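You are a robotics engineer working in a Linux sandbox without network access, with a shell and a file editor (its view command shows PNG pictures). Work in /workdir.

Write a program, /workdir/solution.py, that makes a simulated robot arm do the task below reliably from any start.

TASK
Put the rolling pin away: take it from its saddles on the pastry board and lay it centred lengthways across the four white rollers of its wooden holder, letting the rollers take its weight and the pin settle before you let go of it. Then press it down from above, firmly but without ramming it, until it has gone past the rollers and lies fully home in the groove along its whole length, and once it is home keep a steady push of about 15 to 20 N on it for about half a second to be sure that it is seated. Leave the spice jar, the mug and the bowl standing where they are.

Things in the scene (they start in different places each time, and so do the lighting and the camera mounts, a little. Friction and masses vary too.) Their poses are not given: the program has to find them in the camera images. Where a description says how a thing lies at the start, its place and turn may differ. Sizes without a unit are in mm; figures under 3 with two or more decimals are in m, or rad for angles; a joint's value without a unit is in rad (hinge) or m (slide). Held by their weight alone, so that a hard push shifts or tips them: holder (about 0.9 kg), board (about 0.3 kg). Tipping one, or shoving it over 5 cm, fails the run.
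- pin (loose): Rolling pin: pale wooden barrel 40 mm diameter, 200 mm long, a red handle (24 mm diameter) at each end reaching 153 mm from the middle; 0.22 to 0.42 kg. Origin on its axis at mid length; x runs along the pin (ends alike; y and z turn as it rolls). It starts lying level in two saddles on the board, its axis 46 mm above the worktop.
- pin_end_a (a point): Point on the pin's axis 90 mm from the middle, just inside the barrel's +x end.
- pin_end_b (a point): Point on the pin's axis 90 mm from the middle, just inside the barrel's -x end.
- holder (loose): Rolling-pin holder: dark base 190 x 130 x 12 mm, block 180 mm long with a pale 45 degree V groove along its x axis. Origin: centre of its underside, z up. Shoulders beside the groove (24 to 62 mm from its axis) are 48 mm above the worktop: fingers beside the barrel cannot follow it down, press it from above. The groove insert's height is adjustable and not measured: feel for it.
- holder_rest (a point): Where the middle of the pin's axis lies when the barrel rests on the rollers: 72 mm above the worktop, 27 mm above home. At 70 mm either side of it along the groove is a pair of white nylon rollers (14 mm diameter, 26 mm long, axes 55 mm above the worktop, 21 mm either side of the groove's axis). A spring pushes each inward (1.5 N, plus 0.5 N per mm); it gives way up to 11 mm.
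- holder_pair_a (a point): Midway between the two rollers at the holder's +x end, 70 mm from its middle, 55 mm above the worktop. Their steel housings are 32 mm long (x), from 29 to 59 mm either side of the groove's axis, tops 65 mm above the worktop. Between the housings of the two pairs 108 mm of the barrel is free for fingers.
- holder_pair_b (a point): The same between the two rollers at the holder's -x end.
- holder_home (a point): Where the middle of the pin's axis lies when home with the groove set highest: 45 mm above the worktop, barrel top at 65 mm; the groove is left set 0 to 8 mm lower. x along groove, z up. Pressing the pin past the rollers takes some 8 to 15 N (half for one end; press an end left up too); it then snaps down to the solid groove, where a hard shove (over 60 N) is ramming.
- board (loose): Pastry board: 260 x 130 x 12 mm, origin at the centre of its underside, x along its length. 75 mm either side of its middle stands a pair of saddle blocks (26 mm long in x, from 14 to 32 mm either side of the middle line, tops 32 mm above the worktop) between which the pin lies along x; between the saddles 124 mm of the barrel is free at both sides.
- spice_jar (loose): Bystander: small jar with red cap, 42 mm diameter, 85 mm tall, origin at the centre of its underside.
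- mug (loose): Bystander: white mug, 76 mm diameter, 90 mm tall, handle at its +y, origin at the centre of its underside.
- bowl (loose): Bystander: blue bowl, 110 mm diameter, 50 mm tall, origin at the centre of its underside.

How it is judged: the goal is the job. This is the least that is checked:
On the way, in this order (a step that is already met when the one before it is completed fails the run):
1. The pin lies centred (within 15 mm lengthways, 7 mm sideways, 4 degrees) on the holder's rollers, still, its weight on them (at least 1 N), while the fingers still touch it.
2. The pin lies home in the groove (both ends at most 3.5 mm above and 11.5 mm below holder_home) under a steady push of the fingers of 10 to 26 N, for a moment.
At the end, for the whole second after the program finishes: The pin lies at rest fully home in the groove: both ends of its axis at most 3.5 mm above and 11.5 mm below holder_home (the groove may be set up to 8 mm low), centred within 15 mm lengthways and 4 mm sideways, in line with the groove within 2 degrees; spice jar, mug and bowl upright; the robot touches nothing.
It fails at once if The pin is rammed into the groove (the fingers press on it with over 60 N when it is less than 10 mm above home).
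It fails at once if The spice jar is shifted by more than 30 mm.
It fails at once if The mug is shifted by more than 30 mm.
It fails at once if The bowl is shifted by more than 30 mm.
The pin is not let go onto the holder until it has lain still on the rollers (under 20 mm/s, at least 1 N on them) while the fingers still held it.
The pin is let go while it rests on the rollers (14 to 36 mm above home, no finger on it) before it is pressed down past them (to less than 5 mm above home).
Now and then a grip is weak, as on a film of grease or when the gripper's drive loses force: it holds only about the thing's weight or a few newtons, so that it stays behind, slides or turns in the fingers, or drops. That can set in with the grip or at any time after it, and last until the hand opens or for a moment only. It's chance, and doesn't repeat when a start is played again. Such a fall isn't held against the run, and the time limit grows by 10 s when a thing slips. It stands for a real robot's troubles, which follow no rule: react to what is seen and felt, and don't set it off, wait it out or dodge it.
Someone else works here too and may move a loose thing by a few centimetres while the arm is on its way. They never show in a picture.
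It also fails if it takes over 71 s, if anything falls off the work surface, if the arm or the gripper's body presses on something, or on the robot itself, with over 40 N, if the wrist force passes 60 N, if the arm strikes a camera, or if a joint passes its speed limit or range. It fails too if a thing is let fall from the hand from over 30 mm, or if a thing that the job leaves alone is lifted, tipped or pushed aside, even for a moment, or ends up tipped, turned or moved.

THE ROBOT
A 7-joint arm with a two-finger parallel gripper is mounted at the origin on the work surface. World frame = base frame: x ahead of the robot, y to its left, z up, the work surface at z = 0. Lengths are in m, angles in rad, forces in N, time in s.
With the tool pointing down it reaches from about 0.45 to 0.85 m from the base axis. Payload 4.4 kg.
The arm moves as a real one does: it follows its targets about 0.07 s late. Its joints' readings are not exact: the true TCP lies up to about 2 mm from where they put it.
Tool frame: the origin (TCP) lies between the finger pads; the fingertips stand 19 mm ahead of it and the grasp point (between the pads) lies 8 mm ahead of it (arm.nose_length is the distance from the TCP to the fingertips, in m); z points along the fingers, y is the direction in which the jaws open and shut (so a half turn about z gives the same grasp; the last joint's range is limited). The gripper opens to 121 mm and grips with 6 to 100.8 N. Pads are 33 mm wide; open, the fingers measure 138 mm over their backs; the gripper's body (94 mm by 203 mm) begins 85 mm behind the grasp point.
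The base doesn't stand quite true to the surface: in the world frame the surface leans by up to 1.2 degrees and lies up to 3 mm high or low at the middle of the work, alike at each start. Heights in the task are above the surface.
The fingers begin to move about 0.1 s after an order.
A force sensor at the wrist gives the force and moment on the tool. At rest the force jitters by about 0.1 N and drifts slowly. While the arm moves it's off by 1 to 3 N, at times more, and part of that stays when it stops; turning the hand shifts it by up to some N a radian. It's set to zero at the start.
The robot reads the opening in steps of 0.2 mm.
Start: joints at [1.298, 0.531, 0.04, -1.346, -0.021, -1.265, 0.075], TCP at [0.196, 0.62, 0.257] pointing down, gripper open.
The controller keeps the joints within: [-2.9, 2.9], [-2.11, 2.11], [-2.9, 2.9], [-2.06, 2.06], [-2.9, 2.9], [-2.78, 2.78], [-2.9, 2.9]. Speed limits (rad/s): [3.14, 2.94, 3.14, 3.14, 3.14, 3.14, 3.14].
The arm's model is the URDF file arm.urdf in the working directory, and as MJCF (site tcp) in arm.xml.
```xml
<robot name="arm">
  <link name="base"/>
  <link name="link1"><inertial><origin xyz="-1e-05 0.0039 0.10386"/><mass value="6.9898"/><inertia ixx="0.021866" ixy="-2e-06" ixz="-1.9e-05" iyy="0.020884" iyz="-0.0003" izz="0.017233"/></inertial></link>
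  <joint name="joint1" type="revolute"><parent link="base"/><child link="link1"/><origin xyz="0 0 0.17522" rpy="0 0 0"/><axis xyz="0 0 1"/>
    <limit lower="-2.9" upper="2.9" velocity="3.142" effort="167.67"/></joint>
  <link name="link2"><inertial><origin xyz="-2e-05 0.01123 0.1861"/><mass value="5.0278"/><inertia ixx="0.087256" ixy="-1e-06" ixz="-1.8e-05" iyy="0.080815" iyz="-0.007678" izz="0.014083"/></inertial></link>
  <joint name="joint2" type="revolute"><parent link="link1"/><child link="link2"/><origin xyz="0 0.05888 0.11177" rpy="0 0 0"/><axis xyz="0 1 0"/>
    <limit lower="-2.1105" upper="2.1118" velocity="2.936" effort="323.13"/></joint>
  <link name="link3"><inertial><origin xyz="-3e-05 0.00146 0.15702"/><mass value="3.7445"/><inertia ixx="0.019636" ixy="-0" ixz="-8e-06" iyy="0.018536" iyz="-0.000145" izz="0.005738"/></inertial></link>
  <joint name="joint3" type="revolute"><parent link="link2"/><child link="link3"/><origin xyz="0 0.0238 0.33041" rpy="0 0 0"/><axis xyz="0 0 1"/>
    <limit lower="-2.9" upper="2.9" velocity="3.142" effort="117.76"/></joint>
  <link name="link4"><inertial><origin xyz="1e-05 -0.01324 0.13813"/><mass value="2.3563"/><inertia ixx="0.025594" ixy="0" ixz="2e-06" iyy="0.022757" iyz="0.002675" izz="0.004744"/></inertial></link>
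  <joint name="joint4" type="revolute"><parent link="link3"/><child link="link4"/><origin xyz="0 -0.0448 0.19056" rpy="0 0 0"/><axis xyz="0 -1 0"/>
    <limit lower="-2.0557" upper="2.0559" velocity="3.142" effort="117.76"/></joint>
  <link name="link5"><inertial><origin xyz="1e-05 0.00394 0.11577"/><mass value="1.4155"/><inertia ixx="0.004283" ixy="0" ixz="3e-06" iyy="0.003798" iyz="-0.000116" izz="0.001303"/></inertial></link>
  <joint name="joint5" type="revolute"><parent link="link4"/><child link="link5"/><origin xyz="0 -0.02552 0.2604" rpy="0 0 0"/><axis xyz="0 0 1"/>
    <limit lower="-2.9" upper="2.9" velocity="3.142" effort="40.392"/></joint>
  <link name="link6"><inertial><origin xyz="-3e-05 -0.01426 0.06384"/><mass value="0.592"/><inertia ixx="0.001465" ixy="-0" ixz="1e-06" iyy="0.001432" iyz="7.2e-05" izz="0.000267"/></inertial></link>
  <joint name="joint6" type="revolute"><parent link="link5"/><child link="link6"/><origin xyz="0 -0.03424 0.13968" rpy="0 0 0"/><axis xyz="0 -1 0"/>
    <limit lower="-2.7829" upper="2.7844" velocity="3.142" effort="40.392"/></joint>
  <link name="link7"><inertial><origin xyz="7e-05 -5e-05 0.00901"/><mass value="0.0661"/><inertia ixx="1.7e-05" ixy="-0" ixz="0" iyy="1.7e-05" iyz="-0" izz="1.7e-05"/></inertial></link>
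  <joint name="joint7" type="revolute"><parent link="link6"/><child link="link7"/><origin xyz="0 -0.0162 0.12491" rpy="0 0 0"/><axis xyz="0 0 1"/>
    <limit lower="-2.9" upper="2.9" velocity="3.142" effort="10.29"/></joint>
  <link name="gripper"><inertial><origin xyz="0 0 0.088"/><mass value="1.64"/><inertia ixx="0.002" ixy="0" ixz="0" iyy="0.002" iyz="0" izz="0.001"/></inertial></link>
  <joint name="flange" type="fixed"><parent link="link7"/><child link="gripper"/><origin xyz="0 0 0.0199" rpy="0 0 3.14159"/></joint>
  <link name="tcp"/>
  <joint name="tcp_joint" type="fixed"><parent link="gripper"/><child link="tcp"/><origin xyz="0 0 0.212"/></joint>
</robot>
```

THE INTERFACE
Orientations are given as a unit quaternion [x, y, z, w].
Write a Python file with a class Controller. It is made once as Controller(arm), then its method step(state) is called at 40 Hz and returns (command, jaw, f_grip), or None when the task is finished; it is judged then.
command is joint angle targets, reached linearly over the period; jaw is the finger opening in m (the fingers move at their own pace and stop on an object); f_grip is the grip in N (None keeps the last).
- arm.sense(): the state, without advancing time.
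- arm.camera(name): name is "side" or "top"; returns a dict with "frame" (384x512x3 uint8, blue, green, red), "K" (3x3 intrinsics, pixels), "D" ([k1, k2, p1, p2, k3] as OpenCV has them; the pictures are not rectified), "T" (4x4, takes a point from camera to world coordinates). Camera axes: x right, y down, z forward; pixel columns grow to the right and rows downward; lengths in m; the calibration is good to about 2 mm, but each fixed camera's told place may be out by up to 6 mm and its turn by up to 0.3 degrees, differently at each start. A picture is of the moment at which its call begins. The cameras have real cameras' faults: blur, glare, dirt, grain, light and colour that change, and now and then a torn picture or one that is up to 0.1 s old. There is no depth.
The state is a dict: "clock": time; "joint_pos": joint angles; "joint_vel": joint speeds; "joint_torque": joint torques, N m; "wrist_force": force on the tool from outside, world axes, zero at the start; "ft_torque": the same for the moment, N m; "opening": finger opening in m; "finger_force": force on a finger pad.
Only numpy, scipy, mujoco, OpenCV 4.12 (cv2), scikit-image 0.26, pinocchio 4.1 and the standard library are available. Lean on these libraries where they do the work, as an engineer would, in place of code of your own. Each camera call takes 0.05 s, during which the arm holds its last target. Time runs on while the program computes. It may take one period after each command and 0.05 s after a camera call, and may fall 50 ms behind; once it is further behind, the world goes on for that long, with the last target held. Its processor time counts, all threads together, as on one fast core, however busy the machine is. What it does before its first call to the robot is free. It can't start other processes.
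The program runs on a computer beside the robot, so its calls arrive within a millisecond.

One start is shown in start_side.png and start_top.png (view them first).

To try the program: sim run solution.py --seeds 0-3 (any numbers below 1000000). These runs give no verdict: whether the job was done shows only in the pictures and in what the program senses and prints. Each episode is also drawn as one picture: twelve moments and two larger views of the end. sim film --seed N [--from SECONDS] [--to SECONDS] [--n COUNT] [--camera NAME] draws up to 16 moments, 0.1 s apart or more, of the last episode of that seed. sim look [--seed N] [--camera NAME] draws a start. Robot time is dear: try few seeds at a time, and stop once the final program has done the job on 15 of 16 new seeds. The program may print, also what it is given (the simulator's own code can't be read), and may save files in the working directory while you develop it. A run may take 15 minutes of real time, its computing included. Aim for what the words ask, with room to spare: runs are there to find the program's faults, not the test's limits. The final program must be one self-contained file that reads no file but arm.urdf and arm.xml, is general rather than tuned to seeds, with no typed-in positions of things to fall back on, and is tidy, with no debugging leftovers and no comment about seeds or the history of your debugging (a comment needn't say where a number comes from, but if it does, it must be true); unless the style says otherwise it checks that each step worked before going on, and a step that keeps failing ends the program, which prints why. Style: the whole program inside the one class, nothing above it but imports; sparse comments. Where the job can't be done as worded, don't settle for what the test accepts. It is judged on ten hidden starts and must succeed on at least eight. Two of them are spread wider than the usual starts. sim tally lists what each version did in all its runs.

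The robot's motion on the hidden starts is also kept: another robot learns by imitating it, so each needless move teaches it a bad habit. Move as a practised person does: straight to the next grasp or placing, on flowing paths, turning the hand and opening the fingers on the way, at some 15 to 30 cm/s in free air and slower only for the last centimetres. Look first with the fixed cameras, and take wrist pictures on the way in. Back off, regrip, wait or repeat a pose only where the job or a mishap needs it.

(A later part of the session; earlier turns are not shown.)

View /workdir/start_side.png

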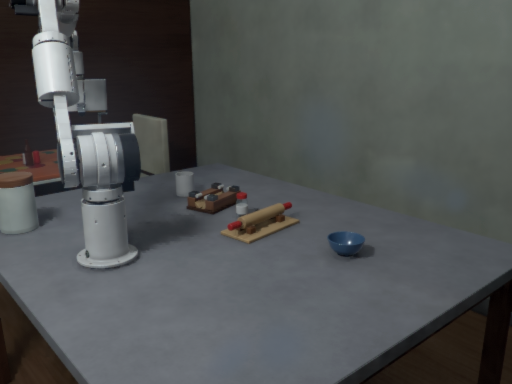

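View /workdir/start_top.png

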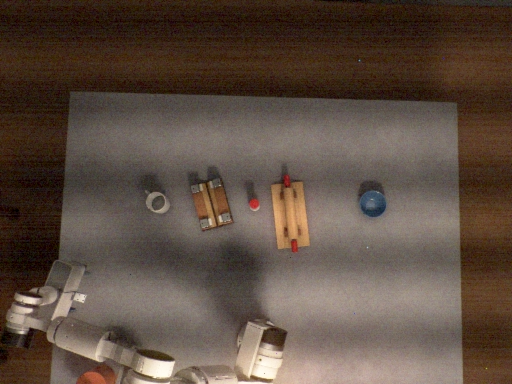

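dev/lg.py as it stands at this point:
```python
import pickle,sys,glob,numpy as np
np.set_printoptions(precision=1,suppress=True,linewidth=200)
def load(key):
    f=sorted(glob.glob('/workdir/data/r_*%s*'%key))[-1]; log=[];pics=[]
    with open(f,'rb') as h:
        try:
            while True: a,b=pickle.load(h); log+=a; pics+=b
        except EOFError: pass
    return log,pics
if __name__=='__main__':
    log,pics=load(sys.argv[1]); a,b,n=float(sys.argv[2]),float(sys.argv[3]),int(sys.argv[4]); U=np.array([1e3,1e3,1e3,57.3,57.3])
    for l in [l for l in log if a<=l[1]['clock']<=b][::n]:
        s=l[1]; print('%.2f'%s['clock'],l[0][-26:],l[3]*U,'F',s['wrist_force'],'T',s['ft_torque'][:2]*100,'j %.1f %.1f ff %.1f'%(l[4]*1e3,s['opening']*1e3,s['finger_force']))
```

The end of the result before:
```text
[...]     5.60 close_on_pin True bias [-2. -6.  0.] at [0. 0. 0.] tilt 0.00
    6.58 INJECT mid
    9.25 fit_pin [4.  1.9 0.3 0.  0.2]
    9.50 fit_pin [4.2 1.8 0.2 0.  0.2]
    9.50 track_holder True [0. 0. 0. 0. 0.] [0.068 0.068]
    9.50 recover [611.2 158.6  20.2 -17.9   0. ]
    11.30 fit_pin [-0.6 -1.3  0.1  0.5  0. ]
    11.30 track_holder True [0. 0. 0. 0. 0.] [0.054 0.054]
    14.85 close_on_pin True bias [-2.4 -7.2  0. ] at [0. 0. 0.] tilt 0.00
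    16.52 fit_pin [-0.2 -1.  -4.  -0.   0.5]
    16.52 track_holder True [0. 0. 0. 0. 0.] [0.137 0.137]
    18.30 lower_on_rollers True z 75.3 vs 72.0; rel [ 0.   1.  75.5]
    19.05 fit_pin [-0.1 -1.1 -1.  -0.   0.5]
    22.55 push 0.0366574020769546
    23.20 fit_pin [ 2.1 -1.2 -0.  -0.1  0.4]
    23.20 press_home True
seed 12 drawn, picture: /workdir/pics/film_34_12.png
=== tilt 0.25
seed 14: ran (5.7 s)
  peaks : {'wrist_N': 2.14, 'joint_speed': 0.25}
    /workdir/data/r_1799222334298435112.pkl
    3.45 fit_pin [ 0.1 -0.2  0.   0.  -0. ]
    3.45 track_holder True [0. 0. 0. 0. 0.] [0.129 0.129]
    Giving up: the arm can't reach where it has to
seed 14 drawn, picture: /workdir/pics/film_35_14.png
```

```bash
cd /workdir; python dev/lg.py 282986384771 4.55 5.9 1; python dev/lg.py 282986384771 10.4 13 3;  python dev/lg.py 314083062533 16.5 18.5 2
```

View /workdir/pics/film_34_12.png

```text
4.55 _on_pin/close_on_pin/glide [518.  134.4  46.3 -41.2   0. ] F [-0.   0.7  0.1] T [ 2.8 -4.3] j 34.7 42.8 ff 0.1
4.58 _on_pin/close_on_pin/glide [518.4 134.9  46.3 -41.2   0. ] F [ 0.5  1.1 -0.6] T [  6.2 -11.3] j 33.5 41.6 ff 0.2
4.60 _on_pin/close_on_pin/glide [518.7 135.3  46.3 -41.2   0. ] F [0.7 1.9 0. ] T [ 23.1 -23.4] j 0.0 40.4 ff 0.7
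4.62 lay/travel/finish/glide [518.9 135.5  46.3 -41.2   0. ] F [-1.1 -0.3  0.4] T [-21.3   7. ] j 0.0 39.4 ff 53.4
4.65 lay/travel/finish/glide [518.8 135.4  46.2 -41.2   0. ] F [-0.1  0.1  1.3] T [-3.7 -7. ] j 0.0 39.4 ff 60.0
4.67 lay/travel/finish/glide [518.9 135.4  46.2 -41.2   0. ] F [-0.4  0.3  2.8] T [4.9 5.2] j 0.0 39.4 ff 60.0
4.70 lay/travel/finish/glide [518.9 135.5  46.1 -41.2   0. ] F [-0.9  0.5  3.9] T [ 8.8 11.8] j 0.0 39.4 ff 60.0
4.72 lay/travel/finish/glide [518.9 135.4  46.1 -41.2   0. ] F [-0.6  0.7  3.4] T [13.6  7.7] j 0.0 39.4 ff 60.0
4.75 lay/travel/finish/glide [518.9 135.4  46.2 -41.2   0. ] F [ 0.5  1.2 -0.1] T [ 11.9 -10.1] j 0.0 39.4 ff 60.0
4.78 lay/travel/finish/glide [518.8 135.4  46.4 -41.2  -0. ] F [-0.3  0.7 -0.5] T [ 0.5 -1. ] j 0.0 40.7 ff 0.0
4.80 lay/travel/finish/glide [518.6 135.3  46.9 -41.2  -0. ] F [ 0.4  0.6 -0.5] T [ 0.2 -5.5] j 0.0 42.8 ff 0.0
4.83 y/travel/finish/halt/glide [518.1 135.1  47.7 -41.2  -0.1] F [-0.2  0.3 -1.4] T [-2.   0.4] j 0.0 45.0 ff 0.0
4.85 y/travel/finish/halt/glide [517.7 134.9  49.  -41.2  -0.1] F [-0.1  0.1 -1.2] T [-2.7  3.1] j 0.0 46.2 ff 0.0
4.88 y/travel/finish/halt/glide [517.3 134.8  50.7 -41.2  -0.1] F [ 0.3  0.  -1.3] T [-2.6  4.2] j 0.0 46.9 ff 0.0
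4.90 y/travel/finish/halt/glide [517.2 134.7  53.  -41.2  -0.1] F [-1.   0.5 -1.4] T [-2.6  5. ] j 0.0 47.4 ff 0.0
4.92 y/travel/finish/halt/glide [517.2 134.7  55.7 -41.2  -0.1] F [-0.2  0.  -1.2] T [-2.4  3.5] j 0.0 47.7 ff 0.0
4.95 y/travel/finish/halt/glide [517.5 134.8  58.6 -41.2  -0.1] F [ 0.6 -0.6 -1.1] T [-2.4  3. ] j 0.0 47.7 ff 0.0
4.97 y/travel/finish/halt/glide [517.8 134.8  61.6 -41.2  -0.1] F [-0.1 -2.   0.3] T [-1.7  1.1] j 0.0 47.9 ff 0.0
5.00 y/travel/finish/halt/glide [518.2 134.9  64.6 -41.2  -0. ] F [ 0.1 -1.8  0.3] T [-1.7  0.3] j 0.0 47.9 ff 0.0
5.03 y/travel/finish/halt/glide [518.6 135.1  67.5 -41.2   0. ] F [-0.4 -1.   0.8] T [-0.4  0.5] j 0.0 46.7 ff 0.0
5.05 y/travel/finish/halt/glide [519.  135.2  70.1 -41.2   0. ] F [-0.7 -0.7  1. ] T [-1.8 -0.3] j 0.0 44.3 ff 0.0
5.08 y/travel/finish/halt/glide [519.3 135.3  72.4 -41.2   0.1] F [-1.  -0.5  1.3] T [-1.3 -0.5] j 0.0 41.4 ff 0.0
5.10 y/travel/finish/halt/glide [519.5 135.4  74.2 -41.2   0.1] F [-1.   0.2  1.8] T [-1.1 -0.5] j 0.0 37.8 ff 0.0
5.12 y/travel/finish/halt/glide [519.6 135.5  75.5 -41.2   0.1] F [-0.6  1.   2.1] T [-0.8  0.2] j 0.0 34.1 ff 0.0
5.15 recover/recover/wait [519.7 135.6  76.4 -41.2   0.1] F [-0.3  0.6  1.7] T [-1.  -0.2] j 0.0 30.0 ff 0.0
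5.17 recover/recover/wait [519.7 135.5  76.8 -41.2   0.1] F [-1.9 -1.2  3.7] T [-61.5  50.2] j 0.0 26.1 ff 1.9
5.20 recover/recover/wait [519.6 135.4  76.9 -41.2   0.1] F [-1.1  0.1  9.7] T [-13.6  39.5] j 0.0 22.5 ff 33.6
5.22 recover/recover/wait [519.6 135.3  77.1 -41.2   0.1] F [-6.6  1.8 38.4] T [ 39.6 148.8] j 0.0 20.1 ff 48.9
5.25 recover/recover/wait [519.7 135.3  77.4 -41.2   0.1] F [-5.8  1.2 27.4] T [ 28.6 142.6] j 0.0 19.6 ff 44.0
5.28 recover/recover/wait [519.7 135.3  77.4 -41.1   0.1] F [-5.7  0.  25.6] T [ -5.7 136.7] j 0.0 19.6 ff 42.7
5.30 recover/recover/wait [519.7 135.3  77.4 -41.2   0.1] F [-6.5  0.2 25.1] T [ -9.2 154.1] j 0.0 19.4 ff 42.5
5.33 recover/recover/wait [519.7 135.4  77.5 -41.1   0.1] F [-7.  -0.  25.9] T [-10.8 161.5] j 0.0 19.4 ff 42.9
5.35 recover/recover/wait [519.8 135.4  77.5 -41.2   0.1] F [-7.   0.2 26.9] T [ -9.3 167.3] j 0.0 19.4 ff 43.3
5.38 recover/recover/wait [519.8 135.4  77.5 -41.1   0.1] F [-7.2  0.4 27.7] T [ -9.6 171.5] j 0.0 19.4 ff 43.6
5.40 recover/recover/wait [519.8 135.4  77.4 -41.1   0.1] F [-7.1  0.1 27.8] T [ -9.7 173.2] j 0.0 19.4 ff 43.6
5.42 recover/recover/wait [519.8 135.4  77.4 -41.1   0.1] F [-7.1 -0.1 27.7] T [ -8.5 170.6] j 0.0 19.4 ff 43.6
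5.45 recover/recover/sink/glide [519.8 135.3  77.4 -41.1   0.1] F [-6.8  0.1 27.4] T [ -7.8 166.1] j 0.0 19.4 ff 43.5
5.47 recover/recover/sink/glide [519.8 135.3  77.4 -41.1   0.1] F [-6.9 -0.1 27.1] T [ -7.6 161. ] j 0.0 19.4 ff 43.4
5.50 recover/recover/sink/glide [519.8 135.4  77.4 -41.1   0.1] F [-6.7  0.5 29. ] T [ -2.3 156.8] j 0.0 19.4 ff 44.2
5.53 recover/recover/halt/glide [519.8 135.4  77.4 -41.1   0.1] F [-7.4  0.6 34.3] T [  4.4 176.7] j 0.0 19.6 ff 46.5
5.55 recover/recover/halt/glide [519.8 135.4  77.3 -41.1   0.1] F [-9.1  0.9 39.3] T [  3.6 216. ] j 0.0 19.6 ff 48.7
5.58 recover/recover/release [519.8 135.4  77.2 -41.1   0.1] F [-10.2   0.8  44.5] T [  7.  241.5] j 33.6 19.6 ff 50.8
5.60 recover/recover/release [519.8 135.3  77.2 -41.1   0.1] F [-11.1   1.   47.3] T [ 11.8 257.5] j 33.6 19.6 ff 52.1
5.62 recover/recover/release [519.8 135.4  77.1 -41.1   0.1] F [-11.7   1.   48.7] T [  9.3 276.6] j 33.6 19.6 ff 52.7
5.65 recover/recover/release [519.8 135.4  77.1 -41.1   0.1] F [-11.7   0.8  48.1] T [  7.1 280.8] j 33.6 19.6 ff 52.6
5.67 recover/recover/release [519.8 135.4  77.1 -41.1   0.1] F [-11.4   1.1  47. ] T [  6.3 270.4] j 33.6 19.6 ff 52.1
5.70 recover/recover/release [519.9 135.4  77.1 -41.2   0.1] F [-9.7  0.4 40. ] T [ 10.5 220.7] j 33.6 20.8 ff 15.9
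5.72 k/pick/travel/finish/glide [520.2 135.6  76.9 -41.2   0.1] F [-3.4 -1.6 15.2] T [-51.7  89.7] j 86.0 23.2 ff 7.2
5.85 k/pick/travel/finish/glide [519.5 135.7  74.6 -41.2   0. ] F [-0.2 -0.3 -0. ] T [-1.1  2.6] j 86.0 32.7 ff 0.0
5.88 k/pick/travel/finish/glide [519.3 135.6  74.3 -41.2   0. ] F [0.1 0.1 0.1] T [-0.3  1.9] j 86.0 33.2 ff 0.0
5.90 k/pick/travel/finish/glide [519.1 135.5  74.1 -41.2   0. ] F [-0.  0.  0.] T [-2.   2.3] j 86.0 33.4 ff 0.0
10.40 ower_on_rollers/sink/glide [ 567.5 -223.3  116.3  -13.2   -0.1] F [-0.3  0.1 -2.4] T [0.8 6.4] j 0.0 39.4 ff 60.0
10.47 ower_on_rollers/sink/glide [ 568.5 -223.4  116.2  -13.1    0. ] F [-0.3  0.9 -2. ] T [3.4 7.1] j 0.0 39.4 ff 60.0
10.55 ower_on_rollers/sink/glide [ 570.  -223.8  113.4  -13.1    0.3] F [ 1.1  0.2 -1.1] T [-2.  -4.5] j 0.0 39.4 ff 60.0
10.62 ower_on_rollers/sink/glide [ 569.8 -223.7  106.5  -13.1    0.3] F [-0.  -0.5 -1.5] T [-0.7 -0.4] j 0.0 39.4 ff 60.0
10.70 ower_on_rollers/sink/glide [ 568.6 -223.2   98.6  -13.2    0.1] F [-0.6  0.6 -2.6] T [2.4 4.2] j 0.0 39.4 ff 60.0
10.78 ower_on_rollers/sink/glide [ 567.9 -222.9   92.2  -13.1   -0.1] F [-1.2 -0.  -3.9] T [1.3 3.2] j 0.0 39.4 ff 60.0
10.85 ower_on_rollers/sink/glide [ 567.7 -222.9   88.1  -13.2   -0.1] F [-0.5 -0.2 -3.5] T [1.  1.7] j 0.0 39.4 ff 60.0
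10.93 ower_on_rollers/sink/glide [ 567.8 -223.1   86.   -13.2   -0.1] F [-0.3 -0.  -3. ] T [0.2 2.3] j 0.0 39.4 ff 60.0
11.00 ower_on_rollers/sink/glide [ 568.1 -223.3   85.2  -13.2   -0. ] F [-0.   0.2 -2.3] T [0.1 1.7] j 0.0 39.4 ff 60.0
11.07 ower_on_rollers/sink/glide [ 568.3 -223.4   84.3  -13.2    0. ] F [-0.  -0.3 -2.1] T [-0.3  1.3] j 0.0 39.4 ff 60.0
11.15 ower_on_rollers/sink/glide [ 568.3 -223.5   83.2  -13.2    0.1] F [-0.3  0.5 -2.7] T [-0.   1.7] j 0.0 39.4 ff 60.0
11.22 ers/lower_on_rollers/glide [ 568.2 -223.4   81.7  -13.2    0. ] F [-0.4 -0.1 -2.3] T [-0.2  1.3] j 0.0 39.4 ff 60.0
11.30 ers/lower_on_rollers/glide [ 568.1 -223.4   80.3  -13.2    0. ] F [ 0.3  0.  -2.7] T [-0.   2.6] j 0.0 39.4 ff 60.0
11.38 ers/lower_on_rollers/glide [ 568.  -223.4   79.2  -13.2    0. ] F [-0.1  0.1 -2. ] T [1.  2.1] j 0.0 39.4 ff 60.0
11.45 ers/lower_on_rollers/glide [ 568.1 -223.3   78.1  -13.2    0. ] F [-0.2 -0.  -2.6] T [0.2 1.7] j 0.0 39.4 ff 60.0
11.53 ers/lower_on_rollers/glide [ 568.1 -223.4   77.1  -13.2    0. ] F [-0.3  0.  -2.6] T [-0.2  2.4] j 0.0 39.4 ff 60.0
11.60 ers/lower_on_rollers/glide [ 568.1 -223.4   76.   -13.2    0. ] F [-0.1  0.1 -2.7] T [-0.1  1.6] j 0.0 39.4 ff 60.0
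11.68 ers/lower_on_rollers/glide [ 568.1 -223.4   75.   -13.2    0. ] F [ 0.2  0.1 -2.9] T [0.1 1.8] j 0.0 39.4 ff 60.0
11.75 ers/lower_on_rollers/glide [ 568.1 -223.7   74.   -13.2    0. ] F [-0.2 -1.4  0.3] T [-35.6   0.8] j 0.0 39.4 ff 60.0
11.82 ers/lower_on_rollers/glide [ 568.  -224.3   73.4  -13.2    0. ] F [-0.  -1.8  0.2] T [-40.8 -10.1] j 0.0 39.4 ff 60.0
11.90 ers/lower_on_rollers/glide [ 567.8 -224.5   73.1  -13.2    0. ] F [-0.  -1.5 -0.3] T [-40.2 -17.6] j 0.0 39.4 ff 60.0
11.97 ers/lower_on_rollers/glide [ 567.7 -224.6   73.   -13.2    0. ] F [-0.1 -1.5 -0.3] T [-39.2 -17.1] j 0.0 39.4 ff 60.0
12.05 ers/lower_on_rollers/glide [ 567.4 -224.8   72.8  -13.1   -0. ] F [-0.  -1.1 -0.4] T [-38.4 -14.8] j 0.0 39.4 ff 60.0
12.12 ers/lower_on_rollers/glide [ 567.3 -225.1   72.6  -13.1   -0. ] F [-0.  -0.9 -0.4] T [-28.7  -5.4] j 0.0 39.4 ff 60.0
12.20 ers/lower_on_rollers/glide [ 567.3 -225.4   72.4  -13.1   -0. ] F [-0.1  0.  -0.3] T [-1.6 -2.4] j 0.0 39.4 ff 60.0
12.28 ers/lower_on_rollers/glide [ 567.3 -225.5   72.3  -13.1   -0. ] F [-0.3  0.5  0.3] T [13.6  2.5] j 0.0 39.4 ff 60.0
12.35 ers/lower_on_rollers/glide [ 567.3 -225.7   72.2  -13.2   -0. ] F [0.3 1.1 0.3] T [27.5  3. ] j 0.0 39.4 ff 60.0
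12.43 ers/lower_on_rollers/glide [ 567.2 -225.9   72.1  -13.2   -0. ] F [0.6 2.1 0.5] T [50.7 -3.6] j 0.0 39.4 ff 60.0
12.50 ers/lower_on_rollers/glide [ 567.2 -225.8   72.1  -13.2   -0. ] F [ 0.8  0.7 -0.3] T [20.8 -9.4] j 0.0 39.4 ff 60.0
12.57 ers/lower_on_rollers/glide [ 567.3 -225.6   72.2  -13.2   -0. ] F [ 0.2  0.3 -0. ] T [4.3 1.3] j 0.0 39.4 ff 60.0
12.65 ers/lower_on_rollers/glide [ 567.3 -225.6   72.1  -13.2   -0. ] F [-0.1  0.6  0.5] T [7.9 2.4] j 0.0 39.4 ff 60.0
12.72 ers/lower_on_rollers/glide [ 567.3 -225.5   72.1  -13.2   -0. ] F [-0.3  0.2  0.8] T [6.2 7.6] j 0.0 39.4 ff 60.0
12.80 ers/lower_on_rollers/glide [ 567.3 -225.5   72.1  -13.2   -0. ] F [-0.5 -0.1  1.2] T [ 1.9 14. ] j 0.0 39.4 ff 60.0
12.88 ers/lower_on_rollers/glide [ 567.3 -225.5   72.   -13.2   -0. ] F [-0.8  0.2  1.2] T [ 0.1 16.1] j 0.0 39.4 ff 60.0
12.95 lay/release [ 567.3 -225.3   72.   -13.2   -0. ] F [-0.9  0.   1.1] T [-2.4 18.1] j 54.0 39.4 ff 60.0
16.50 lay/travel/finish/glide [453.8 281.7 120.4 -14.   -0. ] F [-0.7  1.6 -4.6] T [9.1 8.2] j 0.0 39.4 ff 60.0
16.65 ower_on_rollers/sink/glide [452.6 281.5 115.8 -14.1  -0.1] F [-0.1  0.2 -2.9] T [-3.1 -1.9] j 0.0 39.4 ff 60.0
16.70 ower_on_rollers/sink/glide [453.  281.5 115.7 -14.1  -0.1] F [-0.4 -0.4 -2.8] T [-5.3  3.9] j 0.0 39.4 ff 60.0
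16.75 ower_on_rollers/sink/glide [454.  281.9 115.3 -14.1   0. ] F [-0.2  0.3 -2.1] T [-2.1 -2.6] j 0.0 39.4 ff 60.0
16.80 ower_on_rollers/sink/glide [454.8 282.4 113.1 -14.2   0.1] F [-0.   0.2 -1.6] T [-0.5 -4.9] j 0.0 39.4 ff 60.0
16.85 ower_on_rollers/sink/glide [455.  282.7 109.1 -14.2   0.1] F [ 0.2  0.3 -1.4] T [ 2.4 -5. ] j 0.0 39.4 ff 60.0
16.90 ower_on_rollers/sink/glide [454.7 282.6 104.1 -14.2   0.1] F [-0.2  0.3 -2.4] T [-0.  -3.3] j 0.0 39.4 ff 60.0
16.95 ower_on_rollers/sink/glide [454.2 282.5  99.  -14.2   0. ] F [ 0.   0.6 -4.2] T [-0.7 -1.4] j 0.0 39.4 ff 60.0
17.00 ower_on_rollers/sink/glide [453.7 282.4  94.5 -14.2  -0. ] F [-0.3 -0.1 -4.6] T [-2.4  0.5] j 0.0 39.4 ff 60.0
17.05 ower_on_rollers/sink/glide [453.4 282.2  90.9 -14.2  -0.1] F [ 0.3 -0.8 -3.6] T [-0.5 -0.3] j 0.0 39.4 ff 60.0
17.10 ower_on_rollers/sink/glide [453.4 282.3  88.4 -14.2  -0.1] F [-0.1  0.4 -4.3] T [-1.4 -0.2] j 0.0 39.4 ff 60.0
17.15 ower_on_rollers/sink/glide [453.5 282.3  86.7 -14.2  -0.1] F [-0.6 -0.4 -4.3] T [-2.  -2.4] j 0.0 39.4 ff 60.0
17.20 ower_on_rollers/sink/glide [453.6 282.4  85.8 -14.1  -0.1] F [-0.4  0.4 -3.8] T [-1.7 -0.9] j 0.0 39.4 ff 60.0
17.25 ower_on_rollers/sink/glide [453.7 282.6  85.2 -14.1  -0. ] F [-0.3  0.4 -3.1] T [-2.3 -1.5] j 0.0 39.4 ff 60.0
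17.30 ower_on_rollers/sink/glide [454.  282.7  84.8 -14.1   0. ] F [-0.3  0.5 -3.5] T [-0.9 -2.9] j 0.0 39.4 ff 60.0
17.35 ower_on_rollers/sink/glide [454.1 282.8  84.1 -14.1   0. ] F [ 0.1  0.5 -3.3] T [-1.6 -2.3] j 0.0 39.4 ff 60.0
17.40 ower_on_rollers/sink/glide [454.1 282.9  83.3 -14.1   0. ] F [-0.8  0.4 -3.2] T [-1.8 -1.9] j 0.0 39.4 ff 60.0
17.45 ers/lower_on_rollers/glide [454.  282.8  82.4 -14.1   0. ] F [-0.5  0.  -3.1] T [-0.7 -1.8] j 0.0 39.4 ff 60.0
17.50 ers/lower_on_rollers/glide [454.  282.9  81.4 -14.1   0. ] F [-0.6  0.  -3.4] T [-0.6 -1.3] j 0.0 39.4 ff 60.0
17.55 ers/lower_on_rollers/glide [453.9 282.8  80.5 -14.1   0. ] F [ 0.1  0.4 -3.5] T [-1.4 -0.9] j 0.0 39.4 ff 60.0
17.60 ers/lower_on_rollers/glide [453.9 282.8  79.8 -14.1   0. ] F [-0.1 -0.1 -3.4] T [-1.3 -1.6] j 0.0 39.4 ff 60.0
17.65 ers/lower_on_rollers/glide [453.9 282.7  79.  -14.1   0. ] F [-0.5  0.2 -3.2] T [-0.3 -2.1] j 0.0 39.4 ff 60.0
17.70 ers/lower_on_rollers/glide [453.8 282.8  78.3 -14.1   0. ] F [-0.1 -0.3 -2.9] T [-0.6 -2. ] j 0.0 39.4 ff 60.0
17.75 ers/lower_on_rollers/glide [453.9 282.7  77.6 -14.1   0. ] F [-0.8 -0.3 -3.2] T [-2.  -2.5] j 0.0 39.4 ff 60.0
17.80 ers/lower_on_rollers/glide [453.9 282.8  76.9 -14.1   0. ] F [-0.4  0.2 -3. ] T [-1.8 -1.7] j 0.0 39.4 ff 60.0
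17.85 ers/lower_on_rollers/glide [453.8 282.8  76.2 -14.1   0. ] F [-0.7  0.2 -2.8] T [10.2  1.3] j 0.0 39.4 ff 60.0
17.90 ers/lower_on_rollers/glide [454.  283.1  75.7 -14.1   0. ] F [-0.5  1.4  2.5] T [28.1 20.5] j 0.0 39.4 ff 60.0
17.95 ers/lower_on_rollers/glide [454.2 283.3  75.3 -14.1   0. ] F [-0.2  1.6  3.1] T [29.  14.7] j 0.0 39.4 ff 60.0
18.00 ers/lower_on_rollers/glide [454.2 283.3  75.3 -14.1   0. ] F [-0.1  1.3  3.1] T [27.3  9.8] j 0.0 39.4 ff 60.0
18.05 ers/lower_on_rollers/glide [454.2 283.4  75.3 -14.1   0. ] F [-0.2  1.2  3. ] T [24.  10.8] j 0.0 39.4 ff 60.0
18.10 ers/lower_on_rollers/glide [454.2 283.4  75.3 -14.1   0. ] F [-0.2  1.2  2.6] T [20.2 11.3] j 0.0 39.4 ff 60.0
18.15 ers/lower_on_rollers/glide [454.2 283.4  75.3 -14.1   0. ] F [-0.   0.7  1.9] T [16.3  7.5] j 0.0 39.4 ff 60.0
18.20 ers/lower_on_rollers/glide [454.2 283.3  75.3 -14.1   0. ] F [0.5 0.9 0.3] T [15.3 -4.2] j 0.0 39.4 ff 60.0
18.25 ers/lower_on_rollers/glide [454.2 283.3  75.3 -14.1   0. ] F [ 0.5  0.5 -0.1] T [ 9.3 -9.8] j 0.0 39.4 ff 60.0
18.30 lay/release [454.2 283.3  75.3 -14.2   0. ] F [ 0.9  0.5 -0.3] T [  7.2 -13.3] j 54.0 39.4 ff 60.0
18.35 lay/release [454.2 283.4  75.3 -14.2   0. ] F [ 0.7  0.1 -0.3] T [  2.4 -14.6] j 54.0 39.4 ff 60.0
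18.40 lay/release [454.2 283.3  75.4 -14.2   0. ] F [ 0.9  0.2 -0.4] T [ -1.4 -17.4] j 54.0 39.4 ff 60.0
18.45 lay/release [454.1 283.4  75.4 -14.2   0. ] F [-0.1  0.3  0.2] T [-1.1 -2. ] j 54.0 42.8 ff 0.0
18.50 ome/press_home/close_above [453.9 283.4  75.3 -14.2  -0. ] F [-0.4  0.4 -0.1] T [-2.1 -0.5] j 54.0 49.1 ff 0.0
```

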